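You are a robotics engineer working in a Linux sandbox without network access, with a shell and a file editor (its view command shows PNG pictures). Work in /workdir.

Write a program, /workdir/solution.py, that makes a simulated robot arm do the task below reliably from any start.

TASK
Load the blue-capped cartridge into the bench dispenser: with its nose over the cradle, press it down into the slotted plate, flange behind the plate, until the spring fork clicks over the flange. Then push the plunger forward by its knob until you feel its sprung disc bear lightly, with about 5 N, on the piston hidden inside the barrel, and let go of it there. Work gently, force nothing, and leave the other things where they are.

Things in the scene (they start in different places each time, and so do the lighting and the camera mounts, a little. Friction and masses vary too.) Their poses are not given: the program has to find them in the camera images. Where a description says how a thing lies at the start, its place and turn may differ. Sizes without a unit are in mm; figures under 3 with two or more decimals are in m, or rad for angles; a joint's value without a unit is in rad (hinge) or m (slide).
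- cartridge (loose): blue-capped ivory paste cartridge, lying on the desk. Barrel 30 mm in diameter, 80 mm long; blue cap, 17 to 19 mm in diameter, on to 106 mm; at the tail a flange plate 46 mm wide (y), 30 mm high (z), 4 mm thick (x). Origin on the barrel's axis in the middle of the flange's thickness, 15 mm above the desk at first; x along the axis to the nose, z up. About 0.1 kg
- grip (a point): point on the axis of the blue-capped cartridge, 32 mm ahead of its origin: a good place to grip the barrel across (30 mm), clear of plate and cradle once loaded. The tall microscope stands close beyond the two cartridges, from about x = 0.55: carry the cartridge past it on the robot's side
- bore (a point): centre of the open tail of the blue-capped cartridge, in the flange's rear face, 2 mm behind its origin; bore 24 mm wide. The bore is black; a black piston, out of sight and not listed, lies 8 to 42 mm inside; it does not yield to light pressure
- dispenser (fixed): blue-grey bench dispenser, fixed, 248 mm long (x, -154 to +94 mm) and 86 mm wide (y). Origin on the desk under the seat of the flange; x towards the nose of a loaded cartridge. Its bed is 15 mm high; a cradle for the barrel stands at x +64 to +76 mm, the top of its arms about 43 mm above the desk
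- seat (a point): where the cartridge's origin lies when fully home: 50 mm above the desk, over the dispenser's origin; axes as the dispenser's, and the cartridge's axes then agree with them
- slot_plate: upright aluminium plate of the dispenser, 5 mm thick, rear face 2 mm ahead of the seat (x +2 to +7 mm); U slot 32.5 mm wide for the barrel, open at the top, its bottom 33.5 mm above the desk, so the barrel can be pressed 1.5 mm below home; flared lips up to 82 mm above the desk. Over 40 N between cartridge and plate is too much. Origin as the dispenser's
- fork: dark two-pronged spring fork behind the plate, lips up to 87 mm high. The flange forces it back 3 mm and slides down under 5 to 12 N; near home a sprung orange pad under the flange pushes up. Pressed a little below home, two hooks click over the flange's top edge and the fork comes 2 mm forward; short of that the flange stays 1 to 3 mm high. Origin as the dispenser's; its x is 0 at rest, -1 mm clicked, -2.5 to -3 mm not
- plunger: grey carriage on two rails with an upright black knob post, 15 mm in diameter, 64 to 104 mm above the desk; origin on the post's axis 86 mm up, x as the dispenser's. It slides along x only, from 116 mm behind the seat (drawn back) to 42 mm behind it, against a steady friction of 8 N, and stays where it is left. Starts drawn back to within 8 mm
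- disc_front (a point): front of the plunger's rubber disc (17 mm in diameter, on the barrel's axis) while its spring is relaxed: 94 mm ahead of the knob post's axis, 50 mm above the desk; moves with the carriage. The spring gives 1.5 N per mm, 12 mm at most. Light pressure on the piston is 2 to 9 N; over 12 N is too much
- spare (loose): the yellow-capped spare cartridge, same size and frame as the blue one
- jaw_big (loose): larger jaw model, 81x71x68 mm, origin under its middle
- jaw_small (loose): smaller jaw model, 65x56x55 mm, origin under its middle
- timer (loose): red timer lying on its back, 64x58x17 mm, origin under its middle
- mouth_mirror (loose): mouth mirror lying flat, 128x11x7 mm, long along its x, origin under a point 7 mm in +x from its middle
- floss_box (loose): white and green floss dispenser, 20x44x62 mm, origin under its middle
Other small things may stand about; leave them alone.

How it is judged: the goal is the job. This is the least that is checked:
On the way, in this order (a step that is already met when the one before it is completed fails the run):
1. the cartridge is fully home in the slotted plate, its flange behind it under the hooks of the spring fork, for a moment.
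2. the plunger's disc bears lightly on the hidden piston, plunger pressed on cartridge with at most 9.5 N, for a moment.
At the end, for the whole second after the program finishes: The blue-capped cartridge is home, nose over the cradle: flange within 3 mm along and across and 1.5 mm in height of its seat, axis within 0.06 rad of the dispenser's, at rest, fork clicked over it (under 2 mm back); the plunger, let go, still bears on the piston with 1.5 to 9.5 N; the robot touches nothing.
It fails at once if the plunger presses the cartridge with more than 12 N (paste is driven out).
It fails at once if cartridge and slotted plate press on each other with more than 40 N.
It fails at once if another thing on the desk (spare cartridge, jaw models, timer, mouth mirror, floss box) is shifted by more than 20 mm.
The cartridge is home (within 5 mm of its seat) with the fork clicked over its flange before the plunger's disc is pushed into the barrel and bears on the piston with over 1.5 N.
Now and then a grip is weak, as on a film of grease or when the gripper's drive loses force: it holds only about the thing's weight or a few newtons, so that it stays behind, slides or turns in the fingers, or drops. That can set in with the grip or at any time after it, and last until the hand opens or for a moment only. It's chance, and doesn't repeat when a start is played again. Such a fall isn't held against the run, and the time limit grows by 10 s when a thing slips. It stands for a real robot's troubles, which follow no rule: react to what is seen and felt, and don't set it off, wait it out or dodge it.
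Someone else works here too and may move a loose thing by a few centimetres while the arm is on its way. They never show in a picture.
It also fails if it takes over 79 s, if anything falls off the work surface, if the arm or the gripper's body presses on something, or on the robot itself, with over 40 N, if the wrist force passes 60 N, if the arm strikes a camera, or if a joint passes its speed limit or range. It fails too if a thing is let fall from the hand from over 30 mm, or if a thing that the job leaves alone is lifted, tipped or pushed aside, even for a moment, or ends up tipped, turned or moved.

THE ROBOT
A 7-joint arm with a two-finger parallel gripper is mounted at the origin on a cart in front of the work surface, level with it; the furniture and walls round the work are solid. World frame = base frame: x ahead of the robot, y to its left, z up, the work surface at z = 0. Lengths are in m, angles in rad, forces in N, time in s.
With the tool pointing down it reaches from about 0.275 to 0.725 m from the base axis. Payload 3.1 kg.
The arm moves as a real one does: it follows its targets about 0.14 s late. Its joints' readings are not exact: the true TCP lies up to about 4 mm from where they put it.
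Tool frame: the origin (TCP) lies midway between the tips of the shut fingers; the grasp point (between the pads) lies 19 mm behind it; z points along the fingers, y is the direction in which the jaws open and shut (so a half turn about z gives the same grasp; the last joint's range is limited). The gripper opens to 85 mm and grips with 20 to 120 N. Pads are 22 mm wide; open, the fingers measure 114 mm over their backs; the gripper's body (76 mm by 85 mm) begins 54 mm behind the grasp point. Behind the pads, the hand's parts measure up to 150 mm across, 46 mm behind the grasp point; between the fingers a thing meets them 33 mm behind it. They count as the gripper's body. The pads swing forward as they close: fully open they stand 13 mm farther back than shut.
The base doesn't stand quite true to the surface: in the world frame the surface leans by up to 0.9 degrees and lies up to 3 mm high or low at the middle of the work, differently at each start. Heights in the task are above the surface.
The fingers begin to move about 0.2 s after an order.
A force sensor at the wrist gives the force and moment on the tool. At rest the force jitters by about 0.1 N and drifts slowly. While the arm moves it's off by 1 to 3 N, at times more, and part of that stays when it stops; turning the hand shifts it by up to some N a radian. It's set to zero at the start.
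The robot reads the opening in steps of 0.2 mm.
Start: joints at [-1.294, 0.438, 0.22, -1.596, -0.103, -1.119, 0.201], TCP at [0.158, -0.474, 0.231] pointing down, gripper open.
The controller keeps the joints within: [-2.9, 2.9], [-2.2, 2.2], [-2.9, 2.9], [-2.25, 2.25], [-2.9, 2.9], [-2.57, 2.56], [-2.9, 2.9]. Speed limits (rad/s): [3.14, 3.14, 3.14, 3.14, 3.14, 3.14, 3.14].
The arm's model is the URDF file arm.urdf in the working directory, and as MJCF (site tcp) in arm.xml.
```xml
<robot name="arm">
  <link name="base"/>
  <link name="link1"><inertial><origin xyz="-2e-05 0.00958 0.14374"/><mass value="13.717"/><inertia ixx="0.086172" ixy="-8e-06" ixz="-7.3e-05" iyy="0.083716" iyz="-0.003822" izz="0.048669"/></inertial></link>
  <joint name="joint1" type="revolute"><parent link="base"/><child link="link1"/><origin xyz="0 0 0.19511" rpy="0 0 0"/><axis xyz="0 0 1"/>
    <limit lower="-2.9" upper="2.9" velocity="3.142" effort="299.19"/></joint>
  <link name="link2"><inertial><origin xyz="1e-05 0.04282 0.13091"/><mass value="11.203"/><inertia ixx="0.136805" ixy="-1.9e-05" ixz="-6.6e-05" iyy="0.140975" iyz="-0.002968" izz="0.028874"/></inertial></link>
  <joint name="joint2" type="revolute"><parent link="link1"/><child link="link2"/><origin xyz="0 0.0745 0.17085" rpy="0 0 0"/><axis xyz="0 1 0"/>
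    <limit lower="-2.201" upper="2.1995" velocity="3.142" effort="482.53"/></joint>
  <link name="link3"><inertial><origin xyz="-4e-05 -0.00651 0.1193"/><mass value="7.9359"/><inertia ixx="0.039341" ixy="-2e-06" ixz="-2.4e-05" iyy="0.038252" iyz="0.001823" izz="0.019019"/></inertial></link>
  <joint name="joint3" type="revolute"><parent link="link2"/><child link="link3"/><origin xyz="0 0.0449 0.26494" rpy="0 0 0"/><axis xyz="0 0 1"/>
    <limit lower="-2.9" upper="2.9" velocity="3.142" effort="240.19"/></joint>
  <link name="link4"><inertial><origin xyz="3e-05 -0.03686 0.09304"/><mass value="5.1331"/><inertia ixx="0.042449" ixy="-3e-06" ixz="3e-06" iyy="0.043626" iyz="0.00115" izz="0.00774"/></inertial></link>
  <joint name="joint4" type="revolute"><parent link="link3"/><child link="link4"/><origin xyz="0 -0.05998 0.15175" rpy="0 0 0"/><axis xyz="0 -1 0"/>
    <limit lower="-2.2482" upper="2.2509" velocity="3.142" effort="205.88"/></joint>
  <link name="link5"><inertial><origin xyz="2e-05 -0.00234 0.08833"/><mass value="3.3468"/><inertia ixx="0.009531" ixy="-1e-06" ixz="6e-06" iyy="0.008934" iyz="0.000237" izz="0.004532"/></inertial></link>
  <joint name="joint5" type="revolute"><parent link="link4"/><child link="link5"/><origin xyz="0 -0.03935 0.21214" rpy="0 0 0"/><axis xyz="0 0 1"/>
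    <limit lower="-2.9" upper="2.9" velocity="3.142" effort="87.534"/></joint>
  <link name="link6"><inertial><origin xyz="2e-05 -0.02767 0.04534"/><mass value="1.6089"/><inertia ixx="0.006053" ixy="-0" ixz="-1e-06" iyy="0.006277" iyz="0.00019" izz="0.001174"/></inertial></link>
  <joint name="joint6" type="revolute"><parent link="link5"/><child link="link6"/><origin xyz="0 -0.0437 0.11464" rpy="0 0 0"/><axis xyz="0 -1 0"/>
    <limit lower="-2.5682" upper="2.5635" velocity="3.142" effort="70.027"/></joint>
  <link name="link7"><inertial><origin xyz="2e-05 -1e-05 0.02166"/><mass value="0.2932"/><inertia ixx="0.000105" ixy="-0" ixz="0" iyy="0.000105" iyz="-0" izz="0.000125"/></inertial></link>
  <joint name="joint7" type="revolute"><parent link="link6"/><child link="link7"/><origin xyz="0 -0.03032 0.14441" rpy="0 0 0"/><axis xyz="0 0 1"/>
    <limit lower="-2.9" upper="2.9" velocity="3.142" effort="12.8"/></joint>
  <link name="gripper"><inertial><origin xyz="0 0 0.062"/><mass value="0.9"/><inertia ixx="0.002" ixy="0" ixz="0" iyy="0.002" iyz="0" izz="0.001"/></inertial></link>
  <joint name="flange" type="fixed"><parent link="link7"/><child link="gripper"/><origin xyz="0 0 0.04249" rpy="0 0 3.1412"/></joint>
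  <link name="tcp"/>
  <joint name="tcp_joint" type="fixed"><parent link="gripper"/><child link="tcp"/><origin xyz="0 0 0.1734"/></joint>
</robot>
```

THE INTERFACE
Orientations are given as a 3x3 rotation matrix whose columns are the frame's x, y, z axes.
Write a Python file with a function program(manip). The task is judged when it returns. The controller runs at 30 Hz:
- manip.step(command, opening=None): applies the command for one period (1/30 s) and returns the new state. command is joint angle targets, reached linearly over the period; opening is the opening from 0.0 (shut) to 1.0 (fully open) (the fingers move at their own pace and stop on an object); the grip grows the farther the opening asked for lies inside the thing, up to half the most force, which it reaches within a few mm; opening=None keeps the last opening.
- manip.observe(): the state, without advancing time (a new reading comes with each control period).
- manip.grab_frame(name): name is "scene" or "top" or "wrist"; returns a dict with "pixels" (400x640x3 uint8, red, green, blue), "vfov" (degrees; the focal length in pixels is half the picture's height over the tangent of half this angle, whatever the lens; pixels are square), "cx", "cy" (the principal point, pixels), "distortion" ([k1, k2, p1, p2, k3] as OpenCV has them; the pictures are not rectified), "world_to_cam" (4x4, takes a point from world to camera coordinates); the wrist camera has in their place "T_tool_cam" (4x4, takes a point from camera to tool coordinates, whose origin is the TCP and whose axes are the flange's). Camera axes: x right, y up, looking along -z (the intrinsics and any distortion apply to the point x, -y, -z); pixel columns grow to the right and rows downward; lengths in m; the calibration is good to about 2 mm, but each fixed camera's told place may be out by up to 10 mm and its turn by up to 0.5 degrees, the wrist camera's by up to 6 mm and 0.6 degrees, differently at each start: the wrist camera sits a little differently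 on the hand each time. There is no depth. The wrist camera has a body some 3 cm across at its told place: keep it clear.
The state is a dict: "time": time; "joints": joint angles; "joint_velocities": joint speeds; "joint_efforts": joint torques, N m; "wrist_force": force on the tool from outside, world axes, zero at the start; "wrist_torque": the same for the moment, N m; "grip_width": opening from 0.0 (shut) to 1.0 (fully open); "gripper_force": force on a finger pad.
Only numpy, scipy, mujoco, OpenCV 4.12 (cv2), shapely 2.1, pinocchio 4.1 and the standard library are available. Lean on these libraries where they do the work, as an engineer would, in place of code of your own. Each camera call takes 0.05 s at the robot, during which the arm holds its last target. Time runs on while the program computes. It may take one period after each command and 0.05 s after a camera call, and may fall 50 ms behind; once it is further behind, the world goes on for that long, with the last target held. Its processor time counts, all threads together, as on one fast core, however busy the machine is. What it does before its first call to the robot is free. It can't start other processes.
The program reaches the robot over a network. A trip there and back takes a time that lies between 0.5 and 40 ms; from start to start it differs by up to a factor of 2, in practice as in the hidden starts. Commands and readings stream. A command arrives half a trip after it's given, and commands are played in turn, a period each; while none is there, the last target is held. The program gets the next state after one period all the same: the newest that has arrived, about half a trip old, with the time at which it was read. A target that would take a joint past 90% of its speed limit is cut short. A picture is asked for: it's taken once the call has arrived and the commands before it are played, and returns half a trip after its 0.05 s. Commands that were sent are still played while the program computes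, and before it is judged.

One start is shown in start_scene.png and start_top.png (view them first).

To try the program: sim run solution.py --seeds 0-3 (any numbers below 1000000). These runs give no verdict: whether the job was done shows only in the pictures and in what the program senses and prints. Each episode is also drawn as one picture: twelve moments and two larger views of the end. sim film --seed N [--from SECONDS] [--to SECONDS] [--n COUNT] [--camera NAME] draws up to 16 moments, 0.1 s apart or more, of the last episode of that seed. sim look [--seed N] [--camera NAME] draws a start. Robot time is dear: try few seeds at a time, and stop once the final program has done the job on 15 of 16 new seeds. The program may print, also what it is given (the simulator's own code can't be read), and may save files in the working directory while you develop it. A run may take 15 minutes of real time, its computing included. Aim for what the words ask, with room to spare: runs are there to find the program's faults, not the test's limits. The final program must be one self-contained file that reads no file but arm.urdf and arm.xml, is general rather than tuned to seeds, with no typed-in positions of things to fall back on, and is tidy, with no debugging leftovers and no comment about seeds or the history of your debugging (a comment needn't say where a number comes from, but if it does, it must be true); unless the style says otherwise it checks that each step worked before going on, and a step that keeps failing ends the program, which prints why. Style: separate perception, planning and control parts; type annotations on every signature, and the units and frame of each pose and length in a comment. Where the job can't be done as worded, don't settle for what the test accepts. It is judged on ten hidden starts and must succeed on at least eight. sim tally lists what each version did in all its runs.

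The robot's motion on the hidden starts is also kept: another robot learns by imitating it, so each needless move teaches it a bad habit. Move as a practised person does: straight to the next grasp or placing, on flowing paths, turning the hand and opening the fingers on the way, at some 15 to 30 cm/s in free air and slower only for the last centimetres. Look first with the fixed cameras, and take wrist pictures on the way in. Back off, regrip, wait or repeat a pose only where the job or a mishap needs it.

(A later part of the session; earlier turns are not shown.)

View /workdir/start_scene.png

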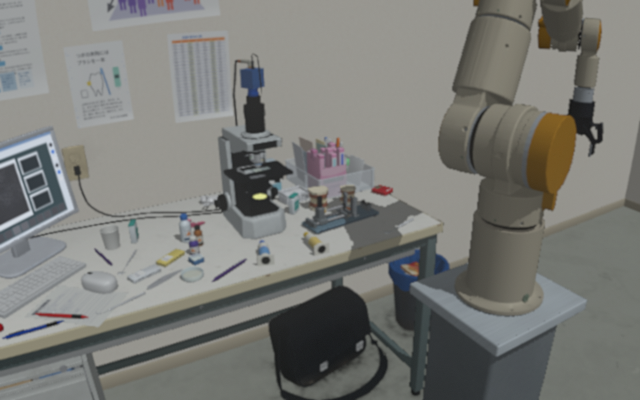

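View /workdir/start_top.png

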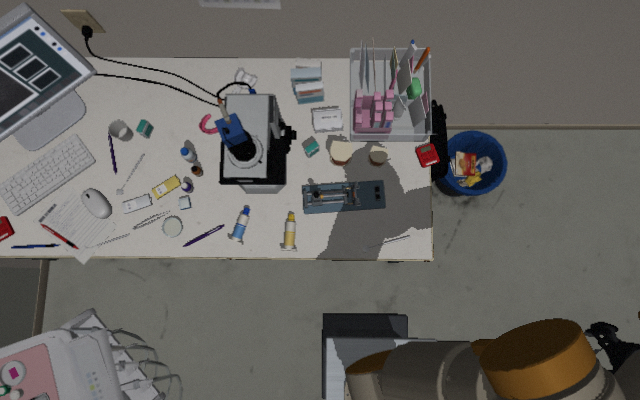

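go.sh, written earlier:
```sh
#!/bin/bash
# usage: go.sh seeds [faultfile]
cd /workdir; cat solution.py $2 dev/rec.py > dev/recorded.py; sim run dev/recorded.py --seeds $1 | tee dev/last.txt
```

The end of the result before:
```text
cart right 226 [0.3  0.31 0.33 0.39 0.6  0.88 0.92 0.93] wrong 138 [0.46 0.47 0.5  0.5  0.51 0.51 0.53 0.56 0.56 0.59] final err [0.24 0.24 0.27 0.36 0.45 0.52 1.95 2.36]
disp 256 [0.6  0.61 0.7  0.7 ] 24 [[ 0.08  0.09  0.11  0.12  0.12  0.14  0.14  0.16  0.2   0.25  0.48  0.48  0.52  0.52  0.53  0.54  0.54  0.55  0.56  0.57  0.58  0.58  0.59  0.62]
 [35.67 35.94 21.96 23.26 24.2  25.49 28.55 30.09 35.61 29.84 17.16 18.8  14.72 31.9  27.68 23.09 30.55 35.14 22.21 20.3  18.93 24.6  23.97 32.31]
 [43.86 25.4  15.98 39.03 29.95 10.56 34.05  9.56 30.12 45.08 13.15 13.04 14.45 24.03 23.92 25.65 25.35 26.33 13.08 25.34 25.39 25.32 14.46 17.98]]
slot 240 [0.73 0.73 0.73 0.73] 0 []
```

```bash
cd /workdir && wc -l solution.py && sed -n 1,560p solution.py
```

```bash
cd /workdir && sed -n 560,1100p solution.py
```

```bash
cd /workdir && cat dev/t.py dev/go.sh dev/edit.py; ls dev; sim tally | tail -40
```

```text
1090 solution.py
"""Load the blue-capped cartridge into the dispenser and bring the plunger up to its piston.

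Lengths are in m, angles in rad, forces in N, times in s. A pose is a 4x4 matrix. Frames:
  world      the robot's base frame.
  camera     x right, y down, looking along z (as in OpenCV).
  hand       at the TCP, x away from the wrist camera, y along the jaws, z up the arm. With a cartridge
             in the fingers its axes are about the cartridge's, the camera being on the tail's side.
  cartridge  in the middle of the flange, x to the nose, z up.
  dispenser  on the desk under the seat, x towards a loaded cartridge's nose, z up.
"""
from __future__ import annotations

from collections import deque
from dataclasses import dataclass
from functools import cached_property
from itertools import product
from typing import Any, Callable, Iterable, Iterator, Sequence

import cv2
import mujoco
import numpy as np
import shapely
from scipy.interpolate import BSpline, CubicHermiteSpline
from scipy.spatial.transform import Rotation

cv2.setNumThreads(1)

Array = np.ndarray
X, Y, Z = np.eye(3)
PERIOD = 1 / 30                                     # s, of the controller
HAND_IN_TOOL = np.diag([-1.0, 1.0, -1.0, 1.0])      # pose of the hand frame in the tool frame
CAMERA_IN_TOLD = np.diag([1.0, -1.0, -1.0, 1.0])    # pose of the camera frame in the one the robot reports
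FULL_OPENING = 0.085                                # m between the pads

BARREL_RADIUS = 0.015                               # m
GRIP_X = 0.032                                      # m, cartridge frame
CAP_X = 0.097                                       # m, cartridge frame: middle of the cap
BED_X = (-0.154, 0.094)                             # m, dispenser frame: the bed's ends
BED_HALF_WIDTH = 0.043                              # m
BED_HEIGHT = 0.015                                  # m
SEAT_Z = 0.050                                      # m, dispenser frame
STAGE_Z = 0.19                                      # m above the desk: the microscope's overhanging stage


class Failure(Exception):
    """A step cannot be done; the text says why."""


# ======================================================================================================
# Geometry
# ======================================================================================================

def make_pose(position: Sequence[float], yaw: float = 0.0, pitch: float = 0.0, roll: float = 0.0) -> Array:
    """Pose from a position (m) and z-y-x angles (rad). Positive pitch dips the x axis."""
    pose = np.eye(4)
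    pose[:3, :3] = Rotation.from_euler("ZYX", [yaw, pitch, roll]).as_matrix()
    pose[:3, 3] = position
    return pose


def angles_of(pose: Array) -> Array:
    """Yaw, pitch and roll (rad) of a pose."""
    return Rotation.from_matrix(pose[:3, :3]).as_euler("ZYX")


def apply(pose: Array, points: Sequence) -> Array:
    """Points (m) of the pose's own frame, in its parent frame."""
    return np.asarray(points) @ pose[:3, :3].T + pose[:3, 3]


def shifted(pose: Array, shift: Array) -> Array:
    """The pose moved by a shift (m, parent frame)."""
    moved = pose.copy()
    moved[:3, 3] += shift
    return moved


def nudged(pose: Array, twist: Array) -> Array:
    """The pose moved by a shift (m) and a rotation vector (rad), both in its own frame."""
    step = np.eye(4)
    step[:3, :3] = cv2.Rodrigues(twist[3:])[0]
    step[:3, 3] = twist[:3]
    return pose @ step


def twist_between(start: Array, end: Array) -> Array:
    """Shift (m) and rotation vector (rad) from one pose to another, in the first one's frame."""
    step = np.linalg.inv(start) @ end
    return np.r_[step[:3, 3], Rotation.from_matrix(step[:3, :3]).as_rotvec()]


def unit(vectors: Array) -> Array:
    return vectors / np.linalg.norm(vectors, axis=-1, keepdims=True)


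# ======================================================================================================
# Perception
# ======================================================================================================

class View:
    """A picture and the pose of the camera that took it (world frame, unless the caller says otherwise)."""

    def __init__(self, frame: dict[str, Any], pose: Array) -> None:
        self.image = frame["pixels"].astype(np.float32)
        self.focal = 0.5 * self.image.shape[0] / np.tan(np.radians(frame["vfov"]) / 2)  # pixels
        self.matrix = np.array([[self.focal, 0, frame["cx"]], [0, self.focal, frame["cy"]], [0, 0, 1]])
        self.distortion = np.asarray(frame["distortion"], float)
        self.pose = pose
        self.eye = pose[:3, 3]  # m

    def project(self, points: Array) -> Array:
        """Pixels of points (m)."""
        local = apply(np.linalg.inv(self.pose), points).reshape(-1, 3)
        pixels = cv2.projectPoints(local, np.zeros(3), np.zeros(3), self.matrix, self.distortion)[0]
        return pixels.reshape(*np.shape(points)[:-1], 2)

    def rays(self, pixels: Array) -> Array:
        """Directions of the rays through pixels, scaled to unit depth."""
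        flat = cv2.undistortPoints(np.asarray(pixels, float).reshape(-1, 1, 2), self.matrix, self.distortion)
        return np.c_[flat[:, 0], np.ones(len(flat))] @ self.pose[:3, :3].T

    def sample(self, channel: Array, points: Array) -> Array:
        """A channel of the picture at a two-dimensional array of points (m)."""
        return cv2.remap(channel, self.project(points).astype(np.float32), None, cv2.INTER_LINEAR)

    @cached_property
    def desk_colour(self) -> Array:
        pixels = self.image[::8, ::8].reshape(-1, 3)
        level = pixels.sum(axis=1)
        return np.median(pixels[level >= np.percentile(level, 80)], axis=0)

    @cached_property
    def blueness(self) -> Array:
        """Log of blue over red: zero on the desk, and about the same in light and shadow."""
        red, _, blue = cv2.split(cv2.GaussianBlur(self.image, (3, 3), 0) + 8)
        return np.log(blue / red) - np.float32(np.log((self.desk_colour[2] + 8) / (self.desk_colour[0] + 8)))


# A contour has one row per sample: its point (m) and outward normal in the thing's frame, and how the
# inside differs from the outside. A model gives a thing's contour as seen from an eye (m, the thing's frame).
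BLUER, REDDER, DARKER = range(3)
Model = Callable[[Array], Array]


def edge(eye: Array, start: Sequence[float], end: Sequence[float], outward: Array, kind: int, count: int,
         radius: float = 0.0) -> Array:
    """Contour of a straight edge, or of the outward side of a cylinder round it."""
    points = np.linspace(start, end, count)
    normals = unit(np.cross(points - eye, np.subtract(end, start)))
    normals *= np.sign(normals @ outward)[:, None]
    return np.c_[points + radius * normals, normals, np.full(count, kind)]


def rim(eye: Array, x: float, radius: float, outward: Array | None, kind: int, count: int, half_arc: float) -> Array:
    """Contour of the arc facing the eye of a circle round the x axis; outward None means radially."""
    angle = np.arctan2(eye[2], eye[1]) + np.linspace(-half_arc, half_arc, count)
    radial = np.c_[np.zeros(count), np.cos(angle), np.sin(angle)]
    points = x * X + radius * radial
    normals = unit(np.cross(points - eye, np.cross(X, radial)))
    normals *= np.sign(np.sum(normals * (radial if outward is None else outward), axis=1))[:, None]
    return np.c_[points, normals, np.full(count, kind)]


def pads_model(eye: Array) -> Array:
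    """Tips and inner edges of the fully open finger pads, hand frame."""
    parts = []
    for side in (1, -1):
        y, tip = side * 0.0426, 0.013
        parts += [edge(eye, [-0.0096, y + side * 0.0015, tip], [-0.0096, y + side * 0.0055, tip], -Z, DARKER, 8),
                  edge(eye, [-0.008, y, tip], [0.006, y, tip], -Z, DARKER, 10),
                  edge(eye, [0.0102, y, tip + 0.005], [0.0102, y, tip + 0.025], X, DARKER, 10)]
    return np.vstack(parts)


def dispenser_model(eye: Array) -> Array:
    """Outline of the bed, a slab on feet with rounded edges, and of the orange pad, dispenser frame."""
    radius = 0.0042
    lower, upper = 0.005 + radius, BED_HEIGHT - radius
    parts = []
    for side, end in ((-1, BED_X[0]), (1, BED_X[1])):
        x, y = end - side * radius, side * (BED_HALF_WIDTH - radius)
        end_z = lower if side * (eye[0] - x) > 0 else upper
        side_z = lower if side * (eye[1] - y) > 0 else upper
        pad_x, pad_y, pad_z = side * 0.0018, side * 0.0088, 0.034 if side * eye[0] > 0 else 0.038
        parts += [edge(eye, [-0.148, y, side_z], [0.088, y, side_z], side * Y, BLUER, 40, radius),
                  edge(eye, [x, -0.036, end_z], [x, 0.036, end_z], side * X, BLUER, 16, radius),
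                  edge(eye, [pad_x, -0.007, pad_z], [pad_x, 0.007, pad_z], side * X, REDDER, 10),
                  edge(eye, [-0.0005, pad_y, 0.0365], [0.0005, pad_y, 0.0365], side * Y, REDDER, 3)]
    return np.vstack(parts)


def fork_foot_model(eye: Array) -> Array:
    """Rear edge of the fork's foot at rest, on both sides of the plunger's disc, dispenser frame."""
    return np.vstack([edge(eye, [-0.0049, y, 0.0165], [-0.0049, y + width, 0.0165], -X, DARKER, count)
                      for y, width, count in ((-0.019, 0.012, 12), (0.013, 0.006, 6))])


def slot_model(eye: Array) -> Array:
    """The empty dispenser from above its slot, where the rails' front block and the fork's foot show too."""
    block = [edge(eye, [-0.0208, y, 0.03], [-0.0208, y + width, 0.03], X, REDDER, count)
             for y, width, count in ((-0.019, 0.009, 10), (0.014, 0.005, 5))]
    return np.vstack([dispenser_model(eye), fork_foot_model(eye), *block])


def fork_tips_model(eye: Array) -> Array:
    """Front edges of the fork's two lips at rest, dispenser frame."""
    return np.vstack([edge(eye, [-0.0057, side * 0.0175, 0.087], [-0.0057, side * 0.0215, 0.087], X, DARKER, 8)
                      for side in (1, -1)])


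def tail_model(eye: Array) -> Array:
    """What the fingers leave in sight of a held cartridge: bore, label ends and ring, cartridge frame."""
    parts = [rim(eye, 0.0120, BARREL_RADIUS, -X, BLUER, 14, 1.1),
             rim(eye, 0.0478, BARREL_RADIUS, X, BLUER, 10, 0.9),
             rim(eye, 0.0530, BARREL_RADIUS, X, BLUER, 10, 0.9)]
    if eye[0] < -0.02:
        parts.append(rim(eye, -0.0017, 0.012, None, DARKER, 24, 3.0))
    return np.vstack(parts)


def cartridge_model(eye: Array) -> Array:
    """The tail's contours, the label's sides and the cap, cartridge frame."""
    parts = [tail_model(eye), rim(eye, 0.1039, 0.0086, X, BLUER, 6, 0.9)]
    for outward in np.outer((1, -1), np.cross(X, eye)):
        parts += [edge(eye, 0.015 * X, 0.045 * X, outward, BLUER, 12, BARREL_RADIUS),
                  edge(eye, 0.096 * X, 0.102 * X, outward, BLUER, 4, 0.0086)]
    return np.vstack(parts)


def match_contour(view: View, pose: Array, contour: Array, reach: float) -> tuple[Array, Array, Array]:
    """Look for each sample's edge within reach (pixels) of where the pose puts it.

    Returns the normals of the planes through the eye and the edges found, scaled so that a point's
    distance from them is in pixels; which samples were found; and which lie in the picture.
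    """
    points, normals, kind = apply(pose, contour[:, :3]), contour[:, 3:6] @ pose[:3, :3].T, contour[:, 6:]
    pixels, beside = view.project(np.array([points, points + 1e-4 * normals]))
    across = unit(beside - pixels)
    along = across[:, None, ::-1] * [1, -1]
    steps = np.arange(-reach - 2, reach + 2.1, 0.5)
    lines = pixels[:, None] + steps[:, None] * across[:, None]
    profile = np.mean([cv2.remap(view.image, (lines + k * along).astype(np.float32), None, cv2.INTER_LINEAR,
                                 borderMode=cv2.BORDER_REPLICATE) for k in (-1, 0, 1)], axis=0)
    inner, outer, steps = profile[:, :-4], profile[:, 4:], steps[2:-2]
    tint = inner[..., 2] * outer[..., 0] - inner[..., 0] * outer[..., 2]  # nil at the edge of a shadow
    level = (inner + outer).mean(axis=2) / 2 + 10
    response = np.select([kind == BLUER, kind == REDDER], [tint, -tint], (outer - inner).mean(axis=2))
    contrast = response / level / np.where(kind == DARKER, 3, level)

    best = np.argmax((contrast * np.exp(-0.5 * (steps / (reach + 1)) ** 2))[:, 2:-2], axis=1)[:, None] + 2
    window = np.clip(best + np.arange(-3, 4), 0, len(steps) - 1)
    peak = np.take_along_axis(response, window, axis=1)
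    peak = np.maximum(peak - 0.5 * peak.max(axis=1, keepdims=True), 1e-9)
    found = pixels + across * np.average(steps[window], axis=1, weights=peak)[:, None]

    in_picture = np.all((pixels > 3) & (pixels < np.array(view.image.shape[1::-1]) - 4), axis=1)
    seen = in_picture & (np.take_along_axis(contrast, best, axis=1)[:, 0] > 0.05)
    sight = points - view.eye
    planes = unit(np.cross(view.rays(found), np.cross(normals, sight)))
    return planes * (view.focal / (sight @ view.pose[:3, 2]))[:, None], seen, in_picture


@dataclass
class Fit:
    pose: Array     # of the thing, in the frame that the view's pose is given in
    support: float  # share of the contour in the picture that lies on a matching edge


def fit_model(view: View, model: Model, guess: Array, spread: Sequence[float], reaches: Sequence[float]) -> Fit:
    """Robust Gauss-Newton fit of a model's contour; spread is the guess's uncertainty as a twist (m, rad)."""
    pose, stiffness = guess, 0.5 / np.asarray(spread)  # edges are found to about half a pixel
    for reach in reaches:
        contour = model(apply(np.linalg.inv(pose), view.eye))
        planes, seen, in_picture = match_contour(view, pose, contour, reach)
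        for _ in range(3):
            miss = np.sum(planes * (apply(pose, contour[:, :3]) - view.eye), axis=1)  # pixels
            weight = seen / np.hypot(1, miss / (0.2 * reach))
            local = planes @ pose[:3, :3]
            jacobian = np.r_[np.c_[local, np.cross(contour[:, :3], local)] * weight[:, None], np.diag(stiffness)]
            residual = np.r_[miss * weight, twist_between(guess, pose) * stiffness]
            pose = nudged(pose, -np.linalg.lstsq(jacobian, residual, rcond=None)[0])
    return Fit(pose, np.sum(seen & (np.abs(miss) < 0.8)) / max(np.sum(in_picture), len(contour) / 2))


def best_fit(view: View, model: Model, guesses: Iterable[Array], spread: Sequence[float],
             reaches: Sequence[float]) -> Array | None:
    """Pose of the first guess that fits well, else of the one that fits best; None if none will do."""
    fits = []
    for guess in guesses:
        fits.append(fit_model(view, model, guess, spread, reaches))
        if fits[-1].support > 0.72:
            break
    usable = [fit for fit in fits if fit.support > 0.55]
    return max(usable, key=lambda fit: fit.support).pose if usable else None


def calibrate_wrist_camera(frame: dict[str, Any]) -> Fit:
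    """The camera's pose in the hand frame, from where it sees the fully open fingers."""
    told = HAND_IN_TOOL @ frame["T_tool_cam"] @ CAMERA_IN_TOLD
< truncated lines 301-311 >
...y:
    """Rough pose of the dispenser (world) in the top camera's picture."""
    cell = 0.006  # m
    xs, ys = np.arange(0.2, 0.9, cell), np.arange(-0.45, 0.6, cell)
    pale_blue = np.clip(view.blueness, -0.05, 0.3) * (view.blueness < 0.55)
    plan = plan_view(view, cv2.blur(pale_blue, (3, 3)), xs, ys, BED_HEIGHT)
    middle, half = np.mean(BED_X), 25
    x, y = np.meshgrid(*[cell * np.arange(-half, half + 1)] * 2)
    bed = (np.abs(x) < np.ptp(BED_X) / 2) & (np.abs(y) < BED_HALF_WIDTH)
    mechanism = (np.abs(x + middle + 0.068) < 0.078) & (np.abs(y) < 0.026)
    template = (bed - 0.7 * mechanism).astype(np.float32)
    matches = []
    for degrees in range(0, 360, 6):
        turned = cv2.warpAffine(template, cv2.getRotationMatrix2D((half, half), -degrees, 1), template.shape)
        _, score, _, (column, row) = cv2.minMaxLoc(cv2.matchTemplate(plan, turned, cv2.TM_CCOEFF_NORMED))
        matches.append((score, xs[column + half], ys[row + half], np.radians(degrees)))
    _, centre_x, centre_y, yaw = max(matches)
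    guess = make_pose([centre_x, centre_y, 0], yaw) @ make_pose(-middle * X)
    fit = fit_model(view, dispenser_model, guess, [0.01, 0.01, 1e-4, 1e-4, 1e-4, 0.1], (4, 3, 2))
    if fit.support < 0.35:
        raise Failure("the dispenser is not in sight")
    return fit.pose


def find_microscope(view: View, cartridge: Array) -> shapely.Geometry:
    """Footprint (m, world) of the microscope's stage: the biggest black thing beyond the cartridge."""
    xs, ys = np.arange(0.5, 0.76, 0.003), cartridge[1, 3] + np.arange(-0.25, 0.3, 0.003)
    black = plan_view(view, view.image, xs, ys, STAGE_Z).sum(axis=2) < 0.33 * view.desk_colour.sum()
    black = cv2.morphologyEx(black.astype(np.uint8), cv2.MORPH_OPEN, np.ones((3, 3)))
    outlines = cv2.findContours(black, cv2.RETR_EXTERNAL, cv2.CHAIN_APPROX_SIMPLE)[0]
    if not outlines:
        raise Failure("the microscope is not in sight")
    columns, rows = max(outlines, key=cv2.contourArea)[:, 0].T
    return shapely.make_valid(shapely.Polygon(np.c_[xs[columns], ys[rows]]))


def guess_cartridges(view: View, heights: Sequence[float], pitches: Sequence[float]) -> list[Array]:
    """Poses (world), best first, at which a deep blue spot is a cap with ivory and the label behind it.

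    Tries the given heights of the cap (m, world) and pitches (rad).
    """
    spots: list[tuple[Array, int]] = []  # centre and area, pixels
    for level in (0.48, 0.75):
        _, _, stats, centres = cv2.connectedComponentsWithStats((view.blueness > level).astype(np.uint8))
        spots += [(centre, area) for centre, area in zip(centres[1:], stats[1:, cv2.CC_STAT_AREA])
                  if area >= 10 and all(np.linalg.norm(centre - known) > 2 for known, _ in spots)]
    label = [(x, y, 0.012) for x in (0.019, 0.030, 0.041) for y in (-0.007, 0.007)]  # m, cartridge frame
    ivory = [(x, 0.0, 0.013) for x in (0.064, 0.073)]
    beside = [(0.030, y, 0.0) for y in (-0.021, 0.021)]
    turns = np.array([(yaw, pitch, 0) for pitch in pitches for yaw in np.radians(np.arange(0, 360, 4))])
    probes = (np.array(label + ivory + beside) - CAP_X * X) @ Rotation.from_euler("ZYX", turns).inv().as_matrix()
    guesses = []
    for (centre, area), height in product(spots, heights):
        ray = view.rays(centre)[0]
        depth = (height - view.eye[2]) / ray[2]
        cap = view.eye + depth * ray
        if not (0.6e-4 < area * (depth / view.focal) ** 2 < 7e-4 and np.hypot(*cap[:2]) < 0.8):
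            continue
        blue = np.maximum(view.sample(view.blueness, cap + probes), 0)
        score = np.minimum(blue[:, :6], 0.45).mean(axis=1) - blue[:, 6:8].max(axis=1) - 0.3 * blue[:, 8:].mean(axis=1)
        for scores, angles in zip(np.split(score, len(pitches)), np.split(turns, len(pitches))):
            if scores.max() > 0.12:
                guesses.append((scores.max(), make_pose(cap, *angles[np.argmax(scores)]) @ make_pose(-CAP_X * X)))
    return [pose for _, pose in sorted(guesses, key=lambda guess: -guess[0])]


def spot_cartridge(view: View) -> Array | None:
    """Rough pose (world) of the cartridge in the top camera's picture."""
    fits = [fit_model(view, cartridge_model, guess, [0.01, 0.01, 1e-4, 1e-4, 1e-4, 0.1], (2, 2))
            for guess in guess_cartridges(view, [BARREL_RADIUS], [0.0])[:5]]
    return max(fits, key=lambda fit: fit.support).pose if fits else None


def locate_cartridge(view: View, expected: Sequence[Array]) -> Array | None:
    """Pose (world) of the cartridge in a wrist picture: as expected, elsewhere on the desk, or propped up."""
    def guesses() -> Iterator[Array]:
        yield from expected
        yield from guess_cartridges(view, [BARREL_RADIUS], [0.0])[:2]
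        yield from guess_cartridges(view, [0.015, 0.04, 0.065, 0.09], [-0.6, -0.3, 0.0, 0.3, 0.6])[:16]

    return best_fit(view, cartridge_model, guesses(), [0.015, 0.015, 0.01, 1e-4, 0.1, 0.2], (12, 6, 3, 2))


def locate_held(view: View, expected: Array) -> Array | None:
    """Pose (world) of the cartridge between the shut fingers, which leave it free to slide and pitch."""
    guesses = (expected @ make_pose([GRIP_X, 0, slide], pitch=pitch) @ make_pose(-GRIP_X * X)
               for pitch in (0.0, 0.15, 0.3, -0.15) for slide in (0.0, -0.006))
    return best_fit(view, tail_model, guesses, [0.004, 0.002, 0.004, 1e-4, 0.05, 0.015], (8, 4, 2, 2))


def measure_roll(view: View, cartridge: Array) -> float:
    """The turn (rad, -pi/2 to pi/2) about its axis that lays a cartridge's flange on the edges in the picture."""
    corners = np.array([(-0.002, y, z) for y, z in ((-0.023, -0.015), (0.023, -0.015), (0.023, 0.015), (-0.023, 0.015))])
    rolls, contrasts = np.radians(np.arange(-90, 90, 2)), []
    for roll in rolls:
        pose = cartridge @ make_pose(np.zeros(3), roll=roll)
        eye = apply(np.linalg.inv(pose), view.eye)
        outline = np.vstack([edge(eye, start, end, (start + end) * [0, 1, 1], DARKER, 12)[1:-1]
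                             for start, end in zip(corners, np.roll(corners, 1, axis=0))])
        points, margin = outline[:, :3], 0.0007 * outline[:, 3:6]
        outer, inner = view.sample(view.image, apply(pose, [points + margin, points - margin]))
        contrasts.append(np.log1p(np.abs(outer - inner).mean(axis=1) / 4).mean())
    return float(rolls[np.argmax(contrasts)])


def locate_dispenser(view: View, rough: Array) -> Array | None:
    """Pose (world) of the dispenser in a wrist picture taken in passing, from the top camera's rough pose."""
    fit = fit_model(view, dispenser_model, rough, [0.015, 0.015, 0.006, 0.008, 0.008, 0.05], (20, 10, 5, 2, 2))
    return fit.pose if fit.support > 0.4 else None


def locate_slot(view: View, expected: Array) -> Array | None:
    """Pose (world) of the dispenser in a wrist picture from above the slot, with the cartridge in hand."""
    fit = fit_model(view, slot_model, expected, [0.004, 0.003, 0.003, 0.004, 0.004, 0.01], (12, 6, 3, 2, 2))
    return fit.pose if fit.support > 0.5 else None


def measure_fork(view: View, cartridge: Array, dispenser: Array) -> float | None:
    """The fork's x (m, zero at rest), measured from a cartridge whose flange lies against the plate."""
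    origin = shifted(dispenser, cartridge[:3, 3] - apply(dispenser, SEAT_Z * Z))
    fits = [fit_model(view, model, origin @ make_pose(-0.002 * X), [0.01] + [1e-6] * 5, (5, 2, 2))
            for model in (fork_foot_model, fork_tips_model)]  # an error in height shifts these two opposite ways
    readings = [twist_between(origin, fit.pose)[0] for fit in fits if fit.support > 0.4]
    return float(np.mean(readings)) if readings else None


# ======================================================================================================
# Planning
# ======================================================================================================
# A station is the hand's x, y, z (m) and yaw, pitch, roll (rad) in the world frame, then joint 3 (rad),
# which sets the elbow. The yaw is not wrapped, so stations can be interpolated.

FREE_SPEED = 0.28       # m/s
ACCELERATION = 0.6      # m/s^2
TURN_LENGTH = 0.18      # m of travel that take as long as a turn of 1 rad
GRIP_DEPTH = 0.0105     # m from the TCP up to the barrel's axis
ROOM = 0.009            # m wanted round the hand
LIP_ALLOWANCE = 0.03    # m farther along the barrel per rad of leaning back, so the fingers clear the plate
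LOOK_HEIGHTS = (0.125, 0.055)   # m above the grasp at which the wrist pictures are taken
CARRY_HEIGHT = 0.098    # m above the seat: the cartridge clears the knob
HOVER = 0.060           # m above the seat: the flange is just clear of the lips
PUSH_Z = 0.086          # m, dispenser frame: the TCP's height at the knob
PUSH_GAP = 0.004        # m between the fingers and the drawn-back knob as the push begins
KNOB_REACH = 0.0185     # m from the TCP to the knob's axis when the shut fingers touch it
KNOB_X = (-0.116, -0.042)   # m, dispenser frame: the knob's travel
FIRST_PISTON_X = -0.088     # m, dispenser frame: the knob when the disc meets the shallowest piston
# Balls that enclose hand, wrist and camera: centre (hand frame) and radius, m
HAND_BALLS = np.array([(0, 0, z, 0.041) for z in (0.09, 0.12, 0.15)] + [(0, 0, z, 0.036) for z in (0.2, 0.25, 0.3)]
                      + [(0, y, 0.07, 0.022) for y in (-0.05, 0.05)] + [(-0.078, -0.02, 0.144, 0.028)])

# Points 5 mm under the skin of the fingers as they reach for the barrel: m, hand frame
FINGER_POINTS = np.array([(side * x, way * y, z) for side in (1, -1) for way in (1, -1) for x, y, z in
                          ((0.006, 0.029, 0.006), (0.006, 0.033, 0.02), (0.008, 0.035, 0.038), (0.014, 0.03, 0.055))])
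# Bed, plate and fork, cradle, rails, rod, and knob as blocks on the desk: x from and to, half width, height, m
DISPENSER_BLOCKS = np.array([(*BED_X, BED_HALF_WIDTH, BED_HEIGHT), (-0.01, 0.012, 0.04, 0.085), (0.064, 0.076, 0.027, 0.043),
                             (-0.15, -0.018, 0.027, 0.032), (-0.11, -0.014, 0.009, 0.059), (-0.13, -0.095, 0.016, 0.104)])
SHOULDER = 0.366 * Z    # m, world
WRIST = 0.36 * Z        # m, hand frame
LEAST_REACH = 0.445     # m from shoulder to wrist, short of the elbow's limit


class Kinematics:
    def __init__(self) -> None:
        self.model = mujoco.MjModel.from_xml_path("arm.xml")
        self.data = mujoco.MjData(self.model)
        self.limits = self.model.jnt_range[:, 1] - 0.02  # rad either way

    def hand(self, joints: Array) -> Array:
        """Pose of the hand (world)."""
        self.data.qpos[:] = joints
        mujoco.mj_kinematics(self.model, self.data)
        tool = np.eye(4)
        tool[:3, :3], tool[:3, 3] = self.data.site_xmat[0].reshape(3, 3), self.data.site_xpos[0]
        return tool @ HAND_IN_TOOL

    def solve(self, station: Array, near: Array) -> Array:
        """Joints (rad) for a station, by Newton steps from joints near them."""
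        goal, joints = pose_of(station), near.copy()
        joints[2] = station[6]
        jacobian, free = np.zeros((6, 7)), [0, 1, 3, 4, 5, 6]
        for _ in range(40):
            hand = self.hand(joints)
            error = (twist_between(hand, goal).reshape(2, 3) @ hand[:3, :3].T).ravel()
            if np.abs(error).max() < 1e-5:
                return joints
            mujoco.mj_comPos(self.model, self.data)
            mujoco.mj_jacSite(self.model, self.data, jacobian[:3], jacobian[3:], 0)
            step = np.linalg.solve(jacobian[:, free], error)
            joints[free] += step * min(1.0, 0.5 / np.abs(step).max())
        raise Failure(f"the hand cannot reach {np.round(station[:3], 3)}")

    def station(self, pose: Array, start: Array, joints: Array) -> Array:
        """Station for a hand pose (world), given a start and its joints (rad).

        The elbow swings only as far as it must for the last joint to have room and the wrist to stay bent.
        """
        yaw, pitch, roll = angles_of(pose)
        yaws = sorted(yaw + 2 * np.pi * np.arange(-1, 3), key=lambda turned: abs(turned - start[3]))
        for bend, swing, yaw in product((0.42, 0.15), sorted(np.arange(-1.2, 1.3, 0.15), key=abs), yaws):
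            station = np.r_[pose[:3, 3], yaw, pitch, roll, start[6] + swing]
            swivel = np.arctan2(station[1], station[0]) - np.arctan2(start[1], start[0])
            near = joints + np.r_[swivel, np.zeros(5), swivel - (yaw - start[3])]
            if abs(near[6] + near[4]) > 4:
                continue
            solved = self.solve(station, near)
            if np.all(np.abs(solved) < self.limits - np.r_[np.full(6, 0.04), 0.22]) and solved[5] < -bend:
                return station
        raise Failure(f"the joints' limits keep the hand from {np.round(pose[:3, 3], 3)}")


def pose_of(station: Array) -> Array:
    """Pose of the hand (world) at a station."""
    return make_pose(station[:3], *station[3:6])


def moved(station: Array, shift: Array) -> Array:
    """The station moved by a shift (m, world)."""
    return station + np.r_[shift, np.zeros(4)]


def length_of(steps: Array) -> Array:
    """Length (m) of steps between stations: the travel, or what the turn counts for if that is more."""
    return np.maximum(np.linalg.norm(steps[..., :3], axis=-1), TURN_LENGTH * np.linalg.norm(steps[..., 3:], axis=-1))


def rounded(corners: Sequence[Array]) -> BSpline:
    """A curve of stations over 0 to 1, from the first corner to the last and rounding those between."""
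    degree = min(2, len(corners) - 1)
    knots = np.r_[np.zeros(degree), np.linspace(0, 1, len(corners) - degree + 1), np.ones(degree)]
    return BSpline(knots, np.array(corners), degree)


def plan_path(corners: Sequence[Array], start_speed: float, speed: float, end_speed: float) -> Array:
    """One station per period along the rounded corners; speeds in m/s."""
    curve = rounded(corners)
    places = np.linspace(0, 1, 300)
    lengths = length_of(np.diff(curve(places), axis=0))
    done = np.cumsum(lengths) - lengths / 2
    ramps = np.minimum(start_speed ** 2 + 2 * ACCELERATION * done, end_speed ** 2 + ACCELERATION * (lengths.sum() - done))
    times = np.r_[0, np.cumsum(lengths / np.sqrt(np.clip(ramps, 1e-6, speed ** 2)))]
    count = max(1, round(times[-1] / PERIOD))
    return curve(np.interp(np.linspace(0, times[-1], count + 1)[1:], times, places))


def clearance(microscope: shapely.Geometry, hands: Sequence[Array]) -> float:
    """Least room (m) at any of the hand's poses (world): to the microscope from its stage up, or to fold the arm."""
    centres = np.vstack([apply(hand, HAND_BALLS[:, :3]) for hand in hands])
    sideways = shapely.distance(microscope, shapely.points(centres[:, :2]))
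    below = np.maximum(STAGE_Z - 0.03 - centres[:, 2], 0)
    reach = np.linalg.norm([apply(hand, WRIST) - SHOULDER for hand in hands], axis=1)
    return float(min(np.min(np.hypot(sideways, below) - np.tile(HAND_BALLS[:, 3], len(hands))), reach.min() - LEAST_REACH))
```

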